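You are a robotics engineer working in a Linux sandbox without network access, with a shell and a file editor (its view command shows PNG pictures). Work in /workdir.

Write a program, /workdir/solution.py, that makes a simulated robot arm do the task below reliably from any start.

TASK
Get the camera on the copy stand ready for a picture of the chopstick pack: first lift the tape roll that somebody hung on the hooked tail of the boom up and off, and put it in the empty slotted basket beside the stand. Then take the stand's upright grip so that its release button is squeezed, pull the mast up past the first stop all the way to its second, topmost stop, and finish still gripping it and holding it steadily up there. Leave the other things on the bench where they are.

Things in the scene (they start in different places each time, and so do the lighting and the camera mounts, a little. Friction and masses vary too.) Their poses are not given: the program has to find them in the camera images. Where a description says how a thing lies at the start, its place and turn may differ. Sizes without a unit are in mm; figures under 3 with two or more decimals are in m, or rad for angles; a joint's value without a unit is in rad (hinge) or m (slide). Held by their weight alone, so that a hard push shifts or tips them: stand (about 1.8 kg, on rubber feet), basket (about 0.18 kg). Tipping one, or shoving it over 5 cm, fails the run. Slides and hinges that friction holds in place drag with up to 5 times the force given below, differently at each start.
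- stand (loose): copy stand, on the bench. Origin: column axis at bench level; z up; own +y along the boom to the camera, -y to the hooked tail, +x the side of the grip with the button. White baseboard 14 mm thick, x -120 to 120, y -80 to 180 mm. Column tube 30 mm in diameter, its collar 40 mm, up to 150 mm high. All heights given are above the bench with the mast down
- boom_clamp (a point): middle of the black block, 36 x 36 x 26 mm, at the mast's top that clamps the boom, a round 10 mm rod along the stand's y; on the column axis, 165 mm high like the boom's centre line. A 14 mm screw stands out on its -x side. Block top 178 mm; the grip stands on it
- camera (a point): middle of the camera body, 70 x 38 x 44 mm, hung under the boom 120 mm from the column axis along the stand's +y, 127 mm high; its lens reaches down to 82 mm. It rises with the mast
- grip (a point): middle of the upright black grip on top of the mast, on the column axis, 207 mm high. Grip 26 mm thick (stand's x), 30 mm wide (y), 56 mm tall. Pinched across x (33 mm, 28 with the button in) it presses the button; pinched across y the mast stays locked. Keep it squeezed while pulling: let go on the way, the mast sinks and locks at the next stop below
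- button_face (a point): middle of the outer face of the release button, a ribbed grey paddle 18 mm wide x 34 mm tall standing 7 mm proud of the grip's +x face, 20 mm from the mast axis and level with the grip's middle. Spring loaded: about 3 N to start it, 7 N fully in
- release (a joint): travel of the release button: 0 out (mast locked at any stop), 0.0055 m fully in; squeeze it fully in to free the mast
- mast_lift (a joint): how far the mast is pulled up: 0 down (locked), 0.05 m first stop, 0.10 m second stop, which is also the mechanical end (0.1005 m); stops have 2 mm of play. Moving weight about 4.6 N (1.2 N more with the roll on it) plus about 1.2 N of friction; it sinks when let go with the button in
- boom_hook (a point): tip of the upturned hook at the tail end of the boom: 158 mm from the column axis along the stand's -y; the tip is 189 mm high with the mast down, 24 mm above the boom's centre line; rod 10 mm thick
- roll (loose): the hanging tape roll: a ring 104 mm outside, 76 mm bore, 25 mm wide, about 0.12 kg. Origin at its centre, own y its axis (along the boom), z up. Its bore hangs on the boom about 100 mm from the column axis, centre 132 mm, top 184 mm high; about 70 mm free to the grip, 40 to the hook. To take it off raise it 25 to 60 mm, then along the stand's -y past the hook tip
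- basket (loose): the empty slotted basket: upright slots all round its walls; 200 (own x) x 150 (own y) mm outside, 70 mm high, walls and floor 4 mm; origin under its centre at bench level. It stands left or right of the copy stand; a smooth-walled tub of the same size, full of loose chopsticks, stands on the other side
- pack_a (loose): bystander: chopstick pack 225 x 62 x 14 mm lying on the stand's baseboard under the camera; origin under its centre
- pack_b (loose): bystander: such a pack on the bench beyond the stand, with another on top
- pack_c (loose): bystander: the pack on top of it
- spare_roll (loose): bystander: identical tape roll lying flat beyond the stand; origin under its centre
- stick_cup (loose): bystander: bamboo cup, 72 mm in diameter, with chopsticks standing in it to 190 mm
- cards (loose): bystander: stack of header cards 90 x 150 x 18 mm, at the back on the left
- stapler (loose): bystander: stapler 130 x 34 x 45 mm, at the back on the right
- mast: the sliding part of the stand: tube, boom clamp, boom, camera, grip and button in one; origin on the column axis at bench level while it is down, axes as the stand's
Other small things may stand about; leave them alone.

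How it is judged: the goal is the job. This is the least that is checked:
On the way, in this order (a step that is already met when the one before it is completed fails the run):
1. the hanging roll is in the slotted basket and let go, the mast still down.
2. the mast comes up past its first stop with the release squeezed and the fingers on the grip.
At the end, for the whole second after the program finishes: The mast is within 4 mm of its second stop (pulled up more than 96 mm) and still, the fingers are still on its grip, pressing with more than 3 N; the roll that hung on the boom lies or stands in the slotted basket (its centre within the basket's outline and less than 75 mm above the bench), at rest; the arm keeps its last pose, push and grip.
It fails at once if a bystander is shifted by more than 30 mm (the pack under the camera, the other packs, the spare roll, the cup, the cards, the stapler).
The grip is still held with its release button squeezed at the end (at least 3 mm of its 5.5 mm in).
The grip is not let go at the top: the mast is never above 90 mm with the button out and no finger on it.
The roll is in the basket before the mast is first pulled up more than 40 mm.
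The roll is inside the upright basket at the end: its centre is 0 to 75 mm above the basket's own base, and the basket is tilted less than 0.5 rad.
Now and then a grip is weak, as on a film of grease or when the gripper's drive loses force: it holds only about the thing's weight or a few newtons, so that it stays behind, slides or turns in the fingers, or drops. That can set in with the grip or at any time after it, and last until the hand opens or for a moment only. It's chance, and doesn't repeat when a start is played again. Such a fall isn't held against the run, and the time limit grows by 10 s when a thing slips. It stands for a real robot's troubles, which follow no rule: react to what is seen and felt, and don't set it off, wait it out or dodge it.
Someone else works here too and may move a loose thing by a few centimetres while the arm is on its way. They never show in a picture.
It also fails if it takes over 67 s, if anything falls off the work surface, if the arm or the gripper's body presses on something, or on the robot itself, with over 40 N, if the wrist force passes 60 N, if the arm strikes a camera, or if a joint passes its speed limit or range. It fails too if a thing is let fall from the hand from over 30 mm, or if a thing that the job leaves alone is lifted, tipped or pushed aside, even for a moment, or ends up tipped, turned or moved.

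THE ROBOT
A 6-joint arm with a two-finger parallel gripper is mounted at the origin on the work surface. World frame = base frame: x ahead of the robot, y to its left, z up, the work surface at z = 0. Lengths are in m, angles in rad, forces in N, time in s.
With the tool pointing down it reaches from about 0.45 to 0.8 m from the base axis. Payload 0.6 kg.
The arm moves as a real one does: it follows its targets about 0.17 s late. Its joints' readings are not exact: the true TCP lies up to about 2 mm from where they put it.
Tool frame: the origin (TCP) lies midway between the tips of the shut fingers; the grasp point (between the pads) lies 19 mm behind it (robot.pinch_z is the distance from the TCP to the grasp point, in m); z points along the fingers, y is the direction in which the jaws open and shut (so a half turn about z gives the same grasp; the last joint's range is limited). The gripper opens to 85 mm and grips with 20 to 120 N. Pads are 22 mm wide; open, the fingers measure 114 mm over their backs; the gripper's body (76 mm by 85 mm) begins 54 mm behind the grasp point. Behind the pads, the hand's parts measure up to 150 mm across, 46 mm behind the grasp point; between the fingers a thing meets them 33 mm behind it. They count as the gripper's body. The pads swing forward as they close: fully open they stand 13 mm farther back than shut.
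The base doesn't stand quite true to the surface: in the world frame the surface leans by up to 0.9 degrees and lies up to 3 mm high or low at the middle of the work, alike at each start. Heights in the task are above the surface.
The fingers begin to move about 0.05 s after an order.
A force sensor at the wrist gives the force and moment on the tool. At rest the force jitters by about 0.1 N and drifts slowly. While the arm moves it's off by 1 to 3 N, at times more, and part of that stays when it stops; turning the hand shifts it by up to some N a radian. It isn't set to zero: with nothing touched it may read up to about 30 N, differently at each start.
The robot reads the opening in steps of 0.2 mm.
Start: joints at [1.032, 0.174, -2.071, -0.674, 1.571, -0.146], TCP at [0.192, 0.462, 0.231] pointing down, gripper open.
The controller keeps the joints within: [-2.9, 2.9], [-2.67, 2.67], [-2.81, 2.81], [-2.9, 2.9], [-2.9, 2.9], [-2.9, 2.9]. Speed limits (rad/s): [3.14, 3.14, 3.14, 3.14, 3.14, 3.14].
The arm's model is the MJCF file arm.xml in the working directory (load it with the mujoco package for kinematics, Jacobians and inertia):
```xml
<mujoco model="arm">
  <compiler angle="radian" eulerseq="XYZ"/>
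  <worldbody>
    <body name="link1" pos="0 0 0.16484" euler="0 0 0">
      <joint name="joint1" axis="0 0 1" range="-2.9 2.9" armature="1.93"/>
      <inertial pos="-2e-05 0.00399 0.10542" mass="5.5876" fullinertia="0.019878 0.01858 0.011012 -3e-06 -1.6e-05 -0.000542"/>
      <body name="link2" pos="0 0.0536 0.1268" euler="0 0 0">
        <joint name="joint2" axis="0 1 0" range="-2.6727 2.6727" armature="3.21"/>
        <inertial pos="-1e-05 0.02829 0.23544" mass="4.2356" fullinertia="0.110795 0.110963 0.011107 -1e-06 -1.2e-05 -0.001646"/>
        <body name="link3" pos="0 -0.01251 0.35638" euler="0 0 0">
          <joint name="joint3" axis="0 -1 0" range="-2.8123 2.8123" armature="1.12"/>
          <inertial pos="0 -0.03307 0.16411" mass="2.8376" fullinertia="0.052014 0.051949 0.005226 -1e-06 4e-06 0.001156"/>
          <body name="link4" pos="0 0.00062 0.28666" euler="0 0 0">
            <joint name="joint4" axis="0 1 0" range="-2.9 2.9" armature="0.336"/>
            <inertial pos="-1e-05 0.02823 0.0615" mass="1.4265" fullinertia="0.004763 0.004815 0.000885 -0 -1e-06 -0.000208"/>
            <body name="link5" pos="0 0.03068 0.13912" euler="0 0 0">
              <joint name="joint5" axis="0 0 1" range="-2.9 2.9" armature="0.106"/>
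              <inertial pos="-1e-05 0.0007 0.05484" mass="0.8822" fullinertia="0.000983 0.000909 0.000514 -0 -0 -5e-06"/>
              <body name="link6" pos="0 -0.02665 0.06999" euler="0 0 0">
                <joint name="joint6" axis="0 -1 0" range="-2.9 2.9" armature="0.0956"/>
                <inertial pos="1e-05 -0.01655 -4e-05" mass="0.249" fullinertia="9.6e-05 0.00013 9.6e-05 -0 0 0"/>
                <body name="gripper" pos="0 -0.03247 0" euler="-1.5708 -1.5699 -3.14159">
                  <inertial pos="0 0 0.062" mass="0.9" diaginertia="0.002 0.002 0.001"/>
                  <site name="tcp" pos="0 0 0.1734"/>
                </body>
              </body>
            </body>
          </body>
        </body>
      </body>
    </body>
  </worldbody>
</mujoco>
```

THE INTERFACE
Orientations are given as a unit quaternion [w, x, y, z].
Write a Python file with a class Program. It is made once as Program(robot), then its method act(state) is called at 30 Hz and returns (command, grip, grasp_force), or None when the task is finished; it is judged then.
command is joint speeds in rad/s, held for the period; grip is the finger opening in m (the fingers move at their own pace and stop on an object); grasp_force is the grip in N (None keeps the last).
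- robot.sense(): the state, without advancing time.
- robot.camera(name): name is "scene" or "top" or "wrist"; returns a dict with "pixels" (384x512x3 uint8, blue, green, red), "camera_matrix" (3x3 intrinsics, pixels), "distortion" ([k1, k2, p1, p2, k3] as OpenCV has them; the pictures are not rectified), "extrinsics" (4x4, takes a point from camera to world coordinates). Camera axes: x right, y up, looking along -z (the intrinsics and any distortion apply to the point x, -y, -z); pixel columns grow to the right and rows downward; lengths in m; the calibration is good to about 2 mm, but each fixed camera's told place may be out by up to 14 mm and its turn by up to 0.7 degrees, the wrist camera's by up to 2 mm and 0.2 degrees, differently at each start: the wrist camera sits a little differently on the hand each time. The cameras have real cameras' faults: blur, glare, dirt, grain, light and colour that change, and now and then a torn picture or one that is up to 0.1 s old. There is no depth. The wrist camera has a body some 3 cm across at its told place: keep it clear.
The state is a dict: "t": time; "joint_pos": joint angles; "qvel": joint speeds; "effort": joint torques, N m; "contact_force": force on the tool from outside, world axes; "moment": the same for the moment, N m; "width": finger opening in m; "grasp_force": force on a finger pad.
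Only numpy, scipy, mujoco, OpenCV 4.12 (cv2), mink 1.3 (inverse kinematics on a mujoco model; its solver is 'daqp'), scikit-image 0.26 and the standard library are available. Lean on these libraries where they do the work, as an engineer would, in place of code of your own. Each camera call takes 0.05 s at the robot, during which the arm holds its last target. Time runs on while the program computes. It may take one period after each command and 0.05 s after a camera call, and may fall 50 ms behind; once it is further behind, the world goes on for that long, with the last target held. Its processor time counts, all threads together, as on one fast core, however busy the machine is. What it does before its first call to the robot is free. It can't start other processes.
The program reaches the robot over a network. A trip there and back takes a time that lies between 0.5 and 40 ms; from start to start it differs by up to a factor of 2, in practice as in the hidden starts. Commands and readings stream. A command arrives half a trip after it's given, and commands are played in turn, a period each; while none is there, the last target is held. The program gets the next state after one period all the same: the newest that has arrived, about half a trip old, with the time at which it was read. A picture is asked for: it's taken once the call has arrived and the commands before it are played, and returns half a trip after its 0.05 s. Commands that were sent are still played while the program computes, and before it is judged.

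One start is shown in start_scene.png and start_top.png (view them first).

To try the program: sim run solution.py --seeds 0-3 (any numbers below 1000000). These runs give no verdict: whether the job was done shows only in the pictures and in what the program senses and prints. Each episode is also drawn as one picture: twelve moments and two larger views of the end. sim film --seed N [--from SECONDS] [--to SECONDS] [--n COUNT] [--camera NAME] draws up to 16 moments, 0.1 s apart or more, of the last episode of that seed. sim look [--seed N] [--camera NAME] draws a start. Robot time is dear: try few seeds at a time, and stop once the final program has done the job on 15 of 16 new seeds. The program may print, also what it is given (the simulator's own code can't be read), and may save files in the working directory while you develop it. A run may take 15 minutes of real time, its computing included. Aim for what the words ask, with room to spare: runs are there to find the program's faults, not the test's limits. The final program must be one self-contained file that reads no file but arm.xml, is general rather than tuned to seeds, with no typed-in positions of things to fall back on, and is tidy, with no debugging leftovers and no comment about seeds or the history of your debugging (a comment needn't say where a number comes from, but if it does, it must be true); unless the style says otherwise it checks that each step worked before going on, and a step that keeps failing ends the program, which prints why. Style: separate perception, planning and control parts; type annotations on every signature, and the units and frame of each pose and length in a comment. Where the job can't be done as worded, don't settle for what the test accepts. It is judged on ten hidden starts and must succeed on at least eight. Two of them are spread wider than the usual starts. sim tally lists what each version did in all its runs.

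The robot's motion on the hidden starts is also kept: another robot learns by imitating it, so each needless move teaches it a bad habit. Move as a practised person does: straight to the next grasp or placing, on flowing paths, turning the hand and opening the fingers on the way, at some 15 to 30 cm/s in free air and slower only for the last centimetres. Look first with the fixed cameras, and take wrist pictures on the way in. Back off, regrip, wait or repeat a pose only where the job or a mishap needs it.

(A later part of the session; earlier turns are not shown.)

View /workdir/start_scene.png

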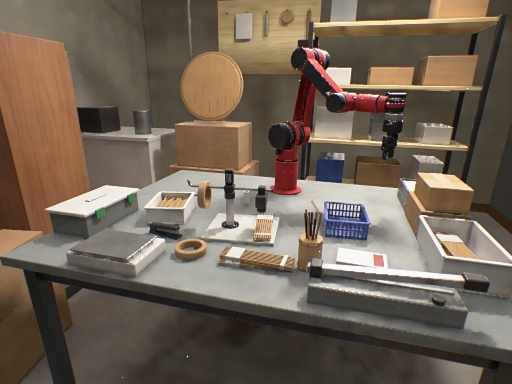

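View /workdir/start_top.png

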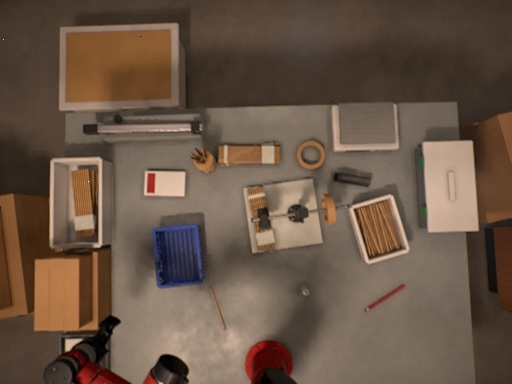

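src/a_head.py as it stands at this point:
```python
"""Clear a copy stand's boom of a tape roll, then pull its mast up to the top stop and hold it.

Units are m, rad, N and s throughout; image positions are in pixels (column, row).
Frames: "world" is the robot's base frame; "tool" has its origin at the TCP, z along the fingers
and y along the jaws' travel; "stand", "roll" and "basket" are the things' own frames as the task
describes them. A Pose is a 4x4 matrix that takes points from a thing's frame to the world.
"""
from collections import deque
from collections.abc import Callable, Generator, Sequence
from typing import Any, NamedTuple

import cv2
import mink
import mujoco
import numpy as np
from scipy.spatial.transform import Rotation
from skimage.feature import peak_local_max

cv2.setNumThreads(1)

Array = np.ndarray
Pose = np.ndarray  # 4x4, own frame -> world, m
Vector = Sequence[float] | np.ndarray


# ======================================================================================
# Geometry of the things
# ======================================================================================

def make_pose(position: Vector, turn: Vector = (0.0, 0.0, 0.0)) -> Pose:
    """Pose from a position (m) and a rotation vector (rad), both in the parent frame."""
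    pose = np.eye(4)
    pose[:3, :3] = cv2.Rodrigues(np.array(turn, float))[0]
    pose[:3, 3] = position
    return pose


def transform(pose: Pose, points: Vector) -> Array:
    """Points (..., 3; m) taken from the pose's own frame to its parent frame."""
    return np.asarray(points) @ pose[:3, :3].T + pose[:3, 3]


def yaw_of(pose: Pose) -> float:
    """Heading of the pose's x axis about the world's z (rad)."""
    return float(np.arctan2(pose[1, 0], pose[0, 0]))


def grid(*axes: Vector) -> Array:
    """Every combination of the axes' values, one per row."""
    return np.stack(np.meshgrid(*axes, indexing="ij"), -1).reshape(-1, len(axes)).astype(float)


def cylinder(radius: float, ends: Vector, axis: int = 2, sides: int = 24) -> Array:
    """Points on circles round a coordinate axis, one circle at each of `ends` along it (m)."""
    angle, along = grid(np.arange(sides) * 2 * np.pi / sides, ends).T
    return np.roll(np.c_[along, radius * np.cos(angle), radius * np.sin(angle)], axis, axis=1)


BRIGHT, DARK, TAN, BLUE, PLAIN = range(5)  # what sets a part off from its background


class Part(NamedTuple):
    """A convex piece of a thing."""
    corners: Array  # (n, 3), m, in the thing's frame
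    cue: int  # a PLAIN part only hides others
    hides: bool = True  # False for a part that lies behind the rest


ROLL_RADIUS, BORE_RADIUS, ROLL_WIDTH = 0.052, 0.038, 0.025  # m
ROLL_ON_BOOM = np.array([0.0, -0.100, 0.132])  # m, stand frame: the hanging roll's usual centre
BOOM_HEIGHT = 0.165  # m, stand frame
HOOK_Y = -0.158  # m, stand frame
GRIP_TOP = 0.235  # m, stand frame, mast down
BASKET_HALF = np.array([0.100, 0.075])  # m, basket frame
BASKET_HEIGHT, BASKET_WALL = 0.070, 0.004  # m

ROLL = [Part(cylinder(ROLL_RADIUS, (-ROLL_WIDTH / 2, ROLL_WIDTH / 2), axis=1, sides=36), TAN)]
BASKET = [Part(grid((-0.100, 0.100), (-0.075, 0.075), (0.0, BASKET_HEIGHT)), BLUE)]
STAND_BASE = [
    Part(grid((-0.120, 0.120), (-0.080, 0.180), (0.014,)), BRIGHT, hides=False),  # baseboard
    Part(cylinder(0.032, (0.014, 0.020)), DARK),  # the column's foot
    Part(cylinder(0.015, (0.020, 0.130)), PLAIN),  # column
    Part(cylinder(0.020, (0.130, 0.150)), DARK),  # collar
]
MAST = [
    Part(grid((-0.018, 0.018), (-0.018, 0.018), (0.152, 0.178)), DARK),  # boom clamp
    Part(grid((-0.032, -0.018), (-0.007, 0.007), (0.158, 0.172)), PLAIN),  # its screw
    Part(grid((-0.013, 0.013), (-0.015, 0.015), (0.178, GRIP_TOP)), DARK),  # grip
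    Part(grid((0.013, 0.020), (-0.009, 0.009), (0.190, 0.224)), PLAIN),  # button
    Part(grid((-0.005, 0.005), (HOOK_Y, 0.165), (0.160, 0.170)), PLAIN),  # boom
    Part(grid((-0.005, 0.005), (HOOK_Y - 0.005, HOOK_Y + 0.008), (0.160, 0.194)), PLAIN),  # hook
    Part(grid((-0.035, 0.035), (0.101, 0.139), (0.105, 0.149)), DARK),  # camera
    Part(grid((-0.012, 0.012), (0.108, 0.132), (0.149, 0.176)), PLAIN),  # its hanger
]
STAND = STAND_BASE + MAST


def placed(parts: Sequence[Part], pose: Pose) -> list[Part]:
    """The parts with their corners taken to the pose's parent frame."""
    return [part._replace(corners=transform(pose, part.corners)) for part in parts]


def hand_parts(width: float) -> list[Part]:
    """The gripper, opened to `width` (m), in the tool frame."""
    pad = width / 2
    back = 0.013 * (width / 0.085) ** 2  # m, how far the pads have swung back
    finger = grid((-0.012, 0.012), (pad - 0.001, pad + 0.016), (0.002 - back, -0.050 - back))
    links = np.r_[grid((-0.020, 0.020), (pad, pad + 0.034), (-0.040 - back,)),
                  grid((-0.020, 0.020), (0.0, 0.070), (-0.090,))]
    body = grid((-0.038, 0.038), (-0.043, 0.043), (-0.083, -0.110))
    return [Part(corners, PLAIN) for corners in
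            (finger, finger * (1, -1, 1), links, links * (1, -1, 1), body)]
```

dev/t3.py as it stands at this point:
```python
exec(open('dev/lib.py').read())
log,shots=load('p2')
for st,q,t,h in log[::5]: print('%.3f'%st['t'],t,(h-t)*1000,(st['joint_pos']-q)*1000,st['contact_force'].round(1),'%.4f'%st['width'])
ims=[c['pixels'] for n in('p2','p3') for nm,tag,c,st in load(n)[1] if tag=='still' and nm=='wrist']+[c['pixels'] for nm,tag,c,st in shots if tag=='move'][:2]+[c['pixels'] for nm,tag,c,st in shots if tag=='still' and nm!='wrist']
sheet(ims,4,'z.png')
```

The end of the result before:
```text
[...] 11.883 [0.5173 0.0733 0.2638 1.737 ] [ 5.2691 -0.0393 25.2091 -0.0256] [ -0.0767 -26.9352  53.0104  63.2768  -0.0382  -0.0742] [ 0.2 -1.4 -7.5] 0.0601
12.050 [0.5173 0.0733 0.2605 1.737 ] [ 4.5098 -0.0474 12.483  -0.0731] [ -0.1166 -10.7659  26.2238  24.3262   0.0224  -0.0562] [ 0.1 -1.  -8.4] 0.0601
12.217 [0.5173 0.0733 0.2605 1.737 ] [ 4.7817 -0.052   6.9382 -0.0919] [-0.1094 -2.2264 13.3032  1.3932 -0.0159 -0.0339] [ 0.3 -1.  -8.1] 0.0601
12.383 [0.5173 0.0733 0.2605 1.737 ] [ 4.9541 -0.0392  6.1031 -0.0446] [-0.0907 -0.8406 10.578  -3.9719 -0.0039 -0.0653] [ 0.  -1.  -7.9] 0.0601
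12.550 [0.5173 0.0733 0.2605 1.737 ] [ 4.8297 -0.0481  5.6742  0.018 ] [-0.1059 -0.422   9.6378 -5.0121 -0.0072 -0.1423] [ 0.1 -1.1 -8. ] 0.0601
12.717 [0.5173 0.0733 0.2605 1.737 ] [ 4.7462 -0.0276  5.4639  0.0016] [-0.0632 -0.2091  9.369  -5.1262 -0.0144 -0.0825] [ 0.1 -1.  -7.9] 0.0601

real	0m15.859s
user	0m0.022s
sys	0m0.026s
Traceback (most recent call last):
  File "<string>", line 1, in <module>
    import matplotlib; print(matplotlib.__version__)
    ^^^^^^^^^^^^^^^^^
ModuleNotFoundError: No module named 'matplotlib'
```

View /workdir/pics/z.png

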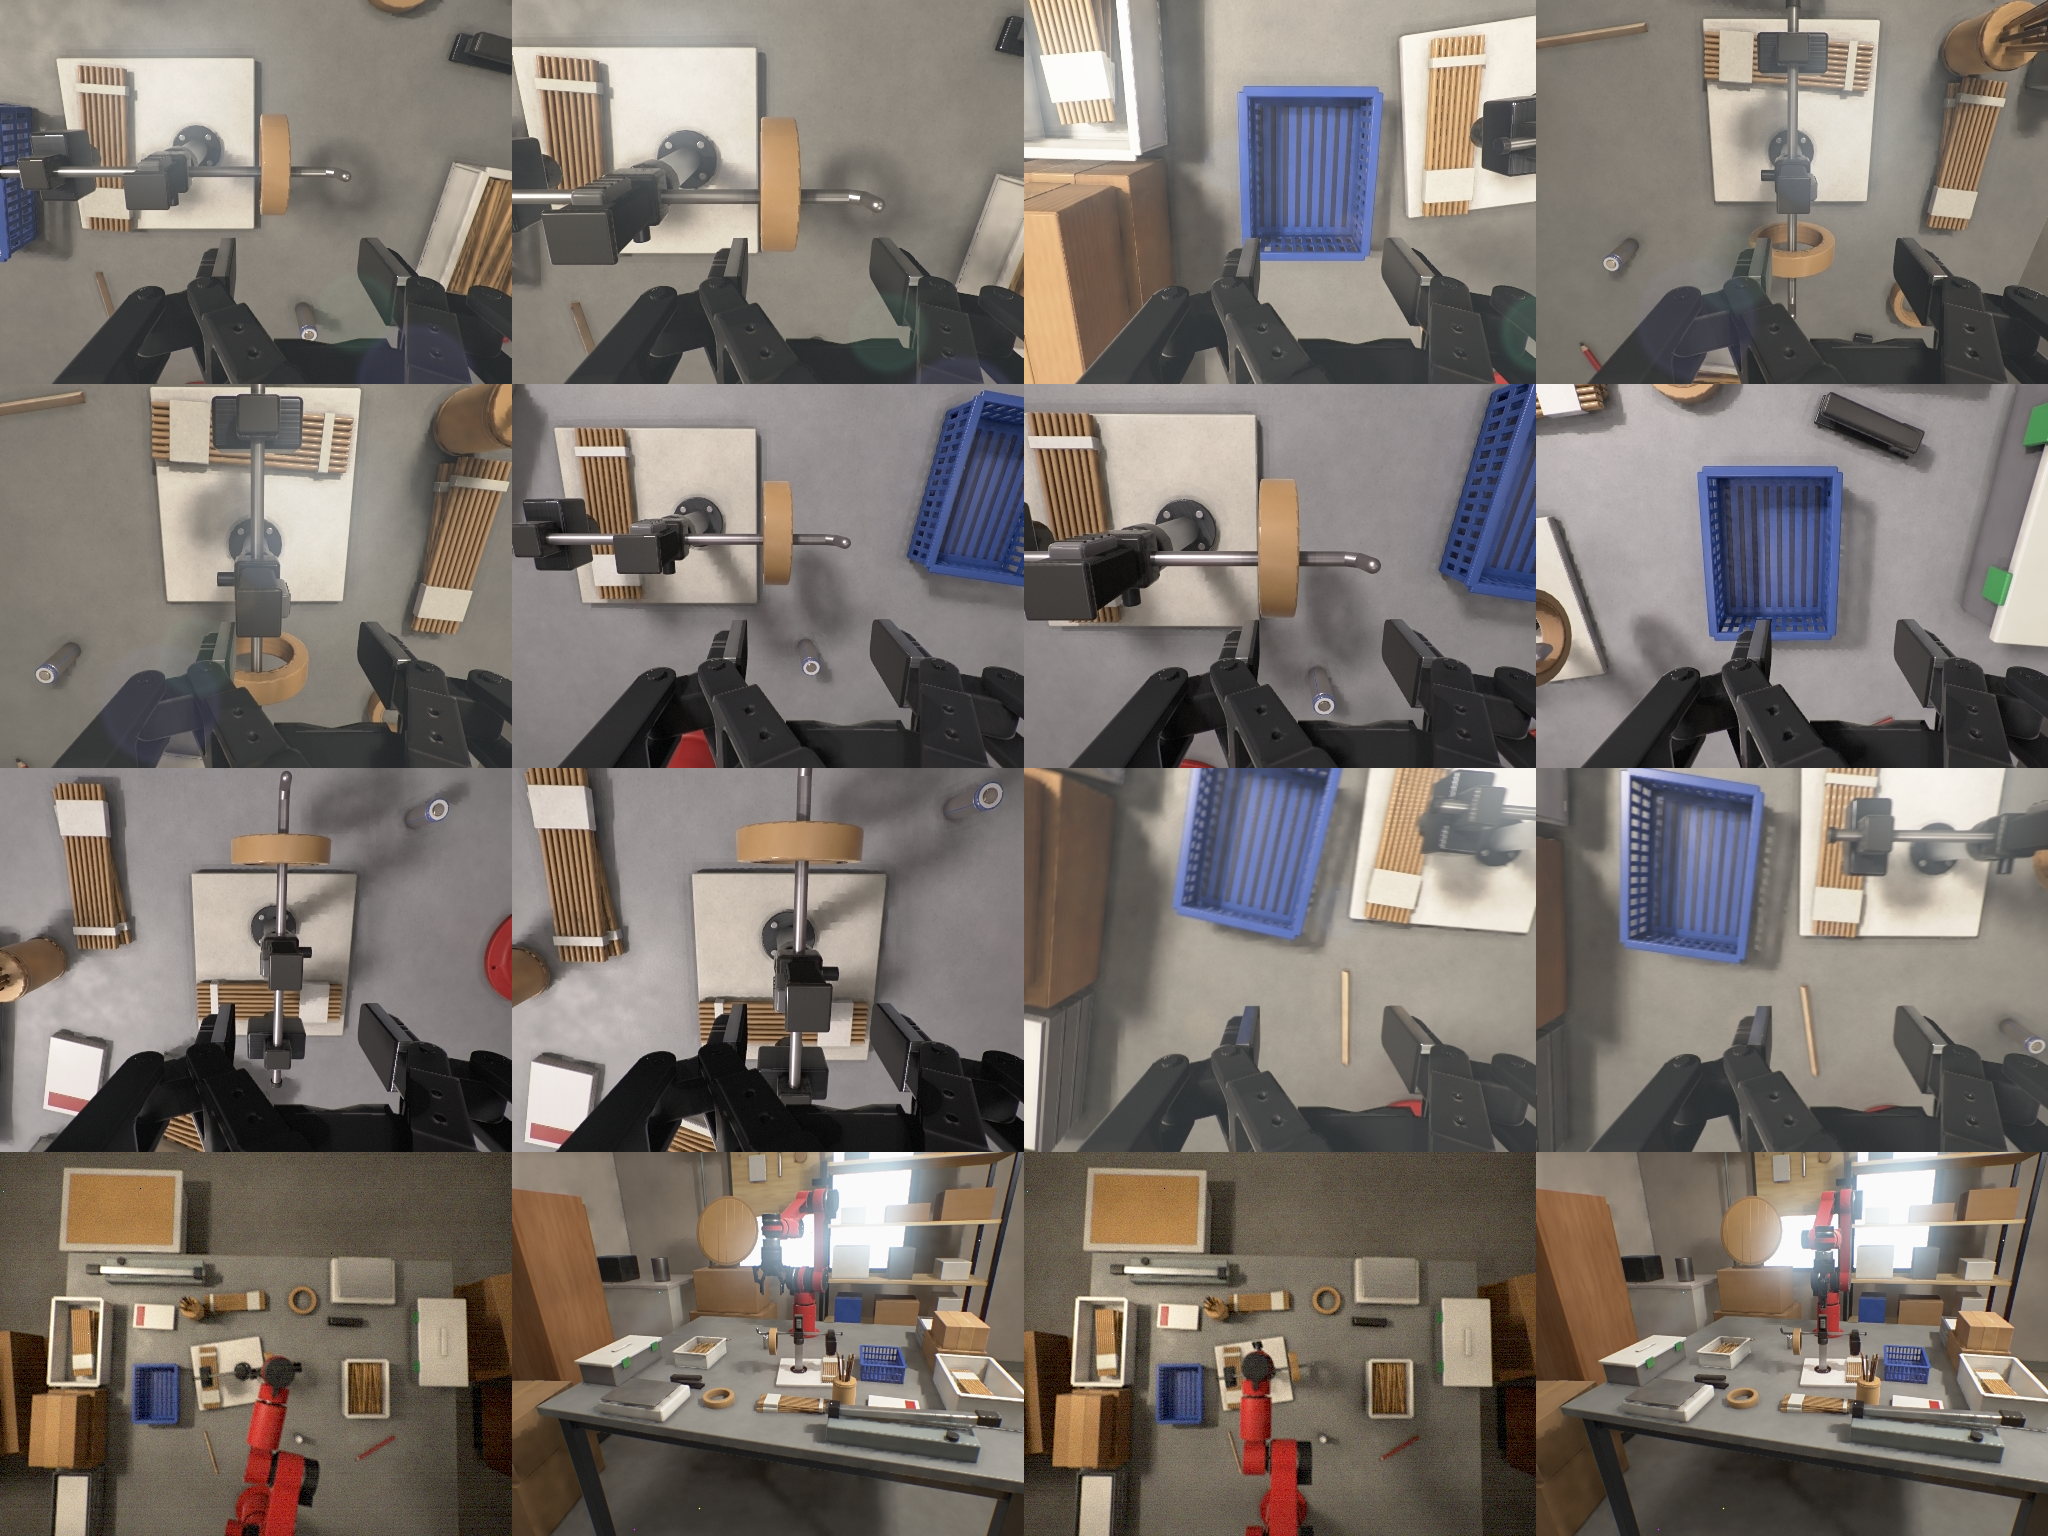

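```bash
cd /workdir; python - <<'E'
s=open('src/a_head.py').read()
s=s.replace("BASKET = [Part(grid((-0.100, 0.100), (-0.075, 0.075), (0.0, BASKET_HEIGHT)), BLUE)]","""BASKET = [Part(np.r_[grid((-0.100, 0.100), (-0.075, 0.075), (0.0,)),  # its rim has a lip
                     grid((-0.104, 0.104), (-0.079, 0.079), (0.065, BASKET_HEIGHT))], BLUE)]""")
s=s.replace("(-0.012, 0.012), (0.108, 0.132), (0.149, 0.176)","(-0.014, 0.014), (0.106, 0.134), (0.149, 0.176)")
open('src/a_head.py','w').write(s)
E
cat > dev/t4.py <<'E'
exec(open('dev/lib.py').read())
ims=[]
m=mujoco.MjModel.from_xml_path('arm.xml')
X=None
for n in('p2','p3'):
    log,shots=load(n); a=Arm(m,log[0][0])
    v=View(shots[0][2]); S=find_stand(v).pose; B=find_basket(v,[]).pose; print(p6(S),p6(B))
    d=load('s0'); a.update(d['state']); X=np.linalg.inv(a.tool)@d['wrist']['extrinsics']
    for nm,tag,c,st in shots:
        if nm!='wrist': continue
        t=time.process_time(); v=View(c); tool=c['extrinsics']@np.linalg.inv(X); a.update(st)
        H=placed(hand_parts(st['width']),tool); scr=H+placed(ROLL,S@make_pose(ROLL_ON_BOOM))
        s=fit_outline(v,STAND,S,(.05,.05,.14),(.01,.01,.01,.02,.02,.1),scr)
        r=fit_outline(v,ROLL,s.pose@make_pose(ROLL_ON_BOOM),(0,.04,0),(.002,.01,.002,.02,.001,.1),H); t1=time.process_time()
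        b=fit_outline(v,BASKET,B,(.05,.05,.14),(.01,.01,.01,.002,.002,.1),H)
        print(tag,'%.2f'%st['t'],(tool[:3,3]*1e3).round(),((a.tool-tool)[:3,3]*1e3).round(),p6(s.pose),'%.2f'%s.support,p6(np.linalg.inv(s.pose)@r.pose)[[0,1,2,5]],'%.2f'%r.support,p6(b.pose)[[0,1,2,5]],'%.2f'%b.support,'%.3f'%(t1-t))
        if tag=='still':
            im=draw(c,[(STAND,s.pose,scr),(ROLL,r.pose,H),(BASKET,b.pose,H)])
            for p in H: cv2.polylines(im,[cv2.convexHull((v.project(p.corners)*2).astype(np.int32))],True,(255,255,0))
            ims.append(im)
sheet([ims[i] for i in (1,2,4,9)],2,'z.png')
E
OMP_NUM_THREADS=1 python dev/t4.py
```

View /workdir/pics/z.png

```text
[517.4  73.4   0.5  -0.   -0.    9.5] [432.3 385.8   0.4   0.   -0.    1.3]
move 1.35 [326. 300. 309.] [  7. -11.   2.] [500.6  70.   -1.    0.8  -0.2   9.1] 0.65 [   0. -100.  132.    0.] 0.00 [418.2 376.5  10.5   1.2] 0.96 0.013
move 1.75 [373. 221. 313.] [  6. -12.  -1.] [501.7  69.7  -1.6  -0.1  -0.2   9.5] 0.86 [  -0.1 -101.9  132.    -1.4] 0.52 [419.4 378.4   6.2   1.4] 0.98 0.013
move 2.15 [417. 139. 311.] [  7. -12.  -0.] [502.3  70.3  -1.4  -0.3  -0.5   9.3] 0.89 [   0.7 -101.1  129.4    0.2] 0.82 [421.6 380.1   3.5   1.2] 0.76 0.014
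move 2.55 [462.  56. 308.] [  7. -12.  -0.] [503.1  70.6  -1.4  -0.3  -0.7   9.3] 0.83 [  0.2 -99.2 130.    0.5] 0.94 [422.6 380.4   7.9   0.9] 0.86 0.013
still 3.62 [510. -31. 306.] [ 0. -0. -0.] [503.6  71.5  -1.7  -0.6  -0.2   9.4] 0.69 [  0.1 -99.1 129.9   0.3] 0.98 [419.9 386.1  -1.    1. ] 0.67 0.014
move 4.08 [511. -31. 306.] [ 0. -0. -2.] [503.6  71.5  -1.5  -0.5  -0.2   9.4] 0.68 [  0.1 -98.9 129.8   0.4] 0.96 [419.7 386.3   1.8   1.3] 0.57 0.014
move 4.42 [512. -34. 284.] [-0. -1. -6.] [503.7  71.4  -1.3  -0.5  -0.2   9.4] 0.68 [  0.2 -98.8 130.2   0.2] 1.00 [421.2 384.4   2.8  -0. ] 0.60 0.014
still 5.65 [513. -41. 226.] [-0.  0. -0.] [503.9  71.3  -0.7  -0.6  -0.2   9.5] 0.69 [  0.4 -98.8 131.6   0.1] 1.00 [432.3 385.8   0.4   1.3] 0.00 0.013
still 8.72 [434. 390. 286.] [-0.  0. -0.] [500.1  74.9  -6.1   0.9  -3.7   9.9] 0.93 [  -0. -100.  132.    0.] 0.00 [419.3 379.4   8.9   1.3] 0.96 0.010
still 10.98 [521.  73. 336.] [-0. -0. -0.] [504.9  69.2  -2.3  -0.2  -0.8   9.4] 0.87 [  -0.  -100.4  132.     1.4] 0.89 [432.3 385.8   0.4   1.3] 0.00 0.014
move 11.32 [522.  73. 335.] [ 0.  0. -2.] [504.9  69.2  -2.1  -0.2  -0.8   9.4] 0.84 [  -0.1 -100.5  132.     1.7] 0.87 [432.3 385.8   0.4   1.3] 0.00 0.014
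move 11.65 [522.  73. 314.] [-0. -0. -6.] [504.8  69.1  -1.6  -0.3  -0.9   9.4] 0.82 [  0.3 -99.3 132.    0.2] 0.91 [432.3 385.8   0.4   1.3] 0.00 0.013
still 12.78 [522.  73. 266.] [-0.  0. -0.] [504.8  69.   -2.2  -0.3  -0.7   9.4] 0.82 [   0.3 -110.9  132.2    2.6] 0.85 [432.3 385.8   0.4   1.3] 0.00 0.014
[420.9  54.1  -0.7   0.    0.   13.8] [ 549.2 -319.1    0.6    0.    -0.     3.2]
move 1.31 [223. 267. 310.] [  5. -11.   2.] [416.3  63.7  -1.7   0.7  -0.6  12.9] 0.83 [   0. -100.  132.   -0.] 0.00 [ 549.2 -319.1    0.6    3.2] 0.00 0.011
move 1.71 [266. 191. 312.] [  7. -11.  -0.] [417.8  64.4  -3.4   0.1  -0.1  13.5] 0.67 [   0.4 -105.8  132.    -0.2] 0.64 [ 549.2 -319.1    0.6    3.2] 0.00 0.012
move 2.11 [316. 112. 309.] [  7. -11.  -0.] [418.8  65.5  -1.5  -0.   -1.   13.6] 0.84 [   0.5 -103.8  130.1   -0.7] 0.89 [ 549.2 -319.1    0.6    3.2] 0.00 0.013
move 2.51 [366.  33. 307.] [  7. -11.  -0.] [419.2  66.4  -0.2  -0.2   0.2  13.5] 0.82 [   0.1 -105.3  127.9    0.1] 0.96 [ 546.4 -306.2    0.9    4.9] 0.93 0.014
still 3.58 [422. -51. 305.] [ 0. -0. -0.] [419.9  66.9  -0.6  -0.5  -0.4  13.5] 0.78 [   0.5 -102.5  131.3    0.2] 0.99 [ 546.3 -304.9    2.9    4.9] 0.87 0.013
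move 4.03 [423. -51. 304.] [ 0. -0. -2.] [419.8  66.9  -0.7  -0.5  -0.4  13.5] 0.78 [   0.5 -102.7  130.7    0.4] 1.00 [ 546.3 -304.8    2.9    5. ] 0.89 0.014
move 4.37 [423. -53. 287.] [ 0. -1. -9.] [419.8  66.9  -0.3  -0.5  -0.4  13.5] 0.77 [   0.5 -102.5  131.1    0.2] 1.00 [ 546.4 -305.     2.6    5. ] 0.86 0.015
still 5.60 [425. -61. 224.] [-0.  0. -0.] [419.9  67.    0.8  -0.5  -0.1  13.5] 0.65 [   0.4 -103.4  129.6    0.1] 1.00 [ 546.6 -305.8    1.2    5. ] 0.89 0.013
still 8.13 [ 552. -324.  286.] [-0. -0. -0.] [420.1  69.1  -0.7   0.    0.   14.1] 1.00 [  -1.6 -100.5  132.5    0.3] 1.00 [ 537.5 -282.8    5.7    5. ] 0.95 0.010
still 10.63 [425.  54. 335.] [ 0.  0. -0.] [421.3  66.6  -0.2  -0.6  -0.5  13.6] 0.84 [   0.3 -102.3  129.3   -0.3] 0.95 [ 549.2 -319.1    0.6    3.2] 0.00 0.012
move 10.97 [425.  54. 333.] [ 0. -0. -2.] [421.3  66.5  -0.6  -0.6  -0.6  13.6] 0.81 [   0.3 -102.2  129.5   -0.3] 0.95 [ 549.2 -319.1    0.6    3.2] 0.00 0.014
move 11.30 [425.  54. 313.] [-0.  0. -6.] [421.2  66.3  -0.7  -0.6  -0.5  13.7] 0.85 [   0.3 -102.3  129.7   -0.2] 0.94 [ 549.2 -319.1    0.6    3.2] 0.00 0.014
still 12.43 [426.  54. 265.] [ 0. -0. -0.] [421.4  65.8  -0.8  -0.8   0.5  13.7] 0.78 [   0.3 -104.2  129.1   -0.2] 0.91 [ 549.2 -319.1    0.6    3.2] 0.00 0.013
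```

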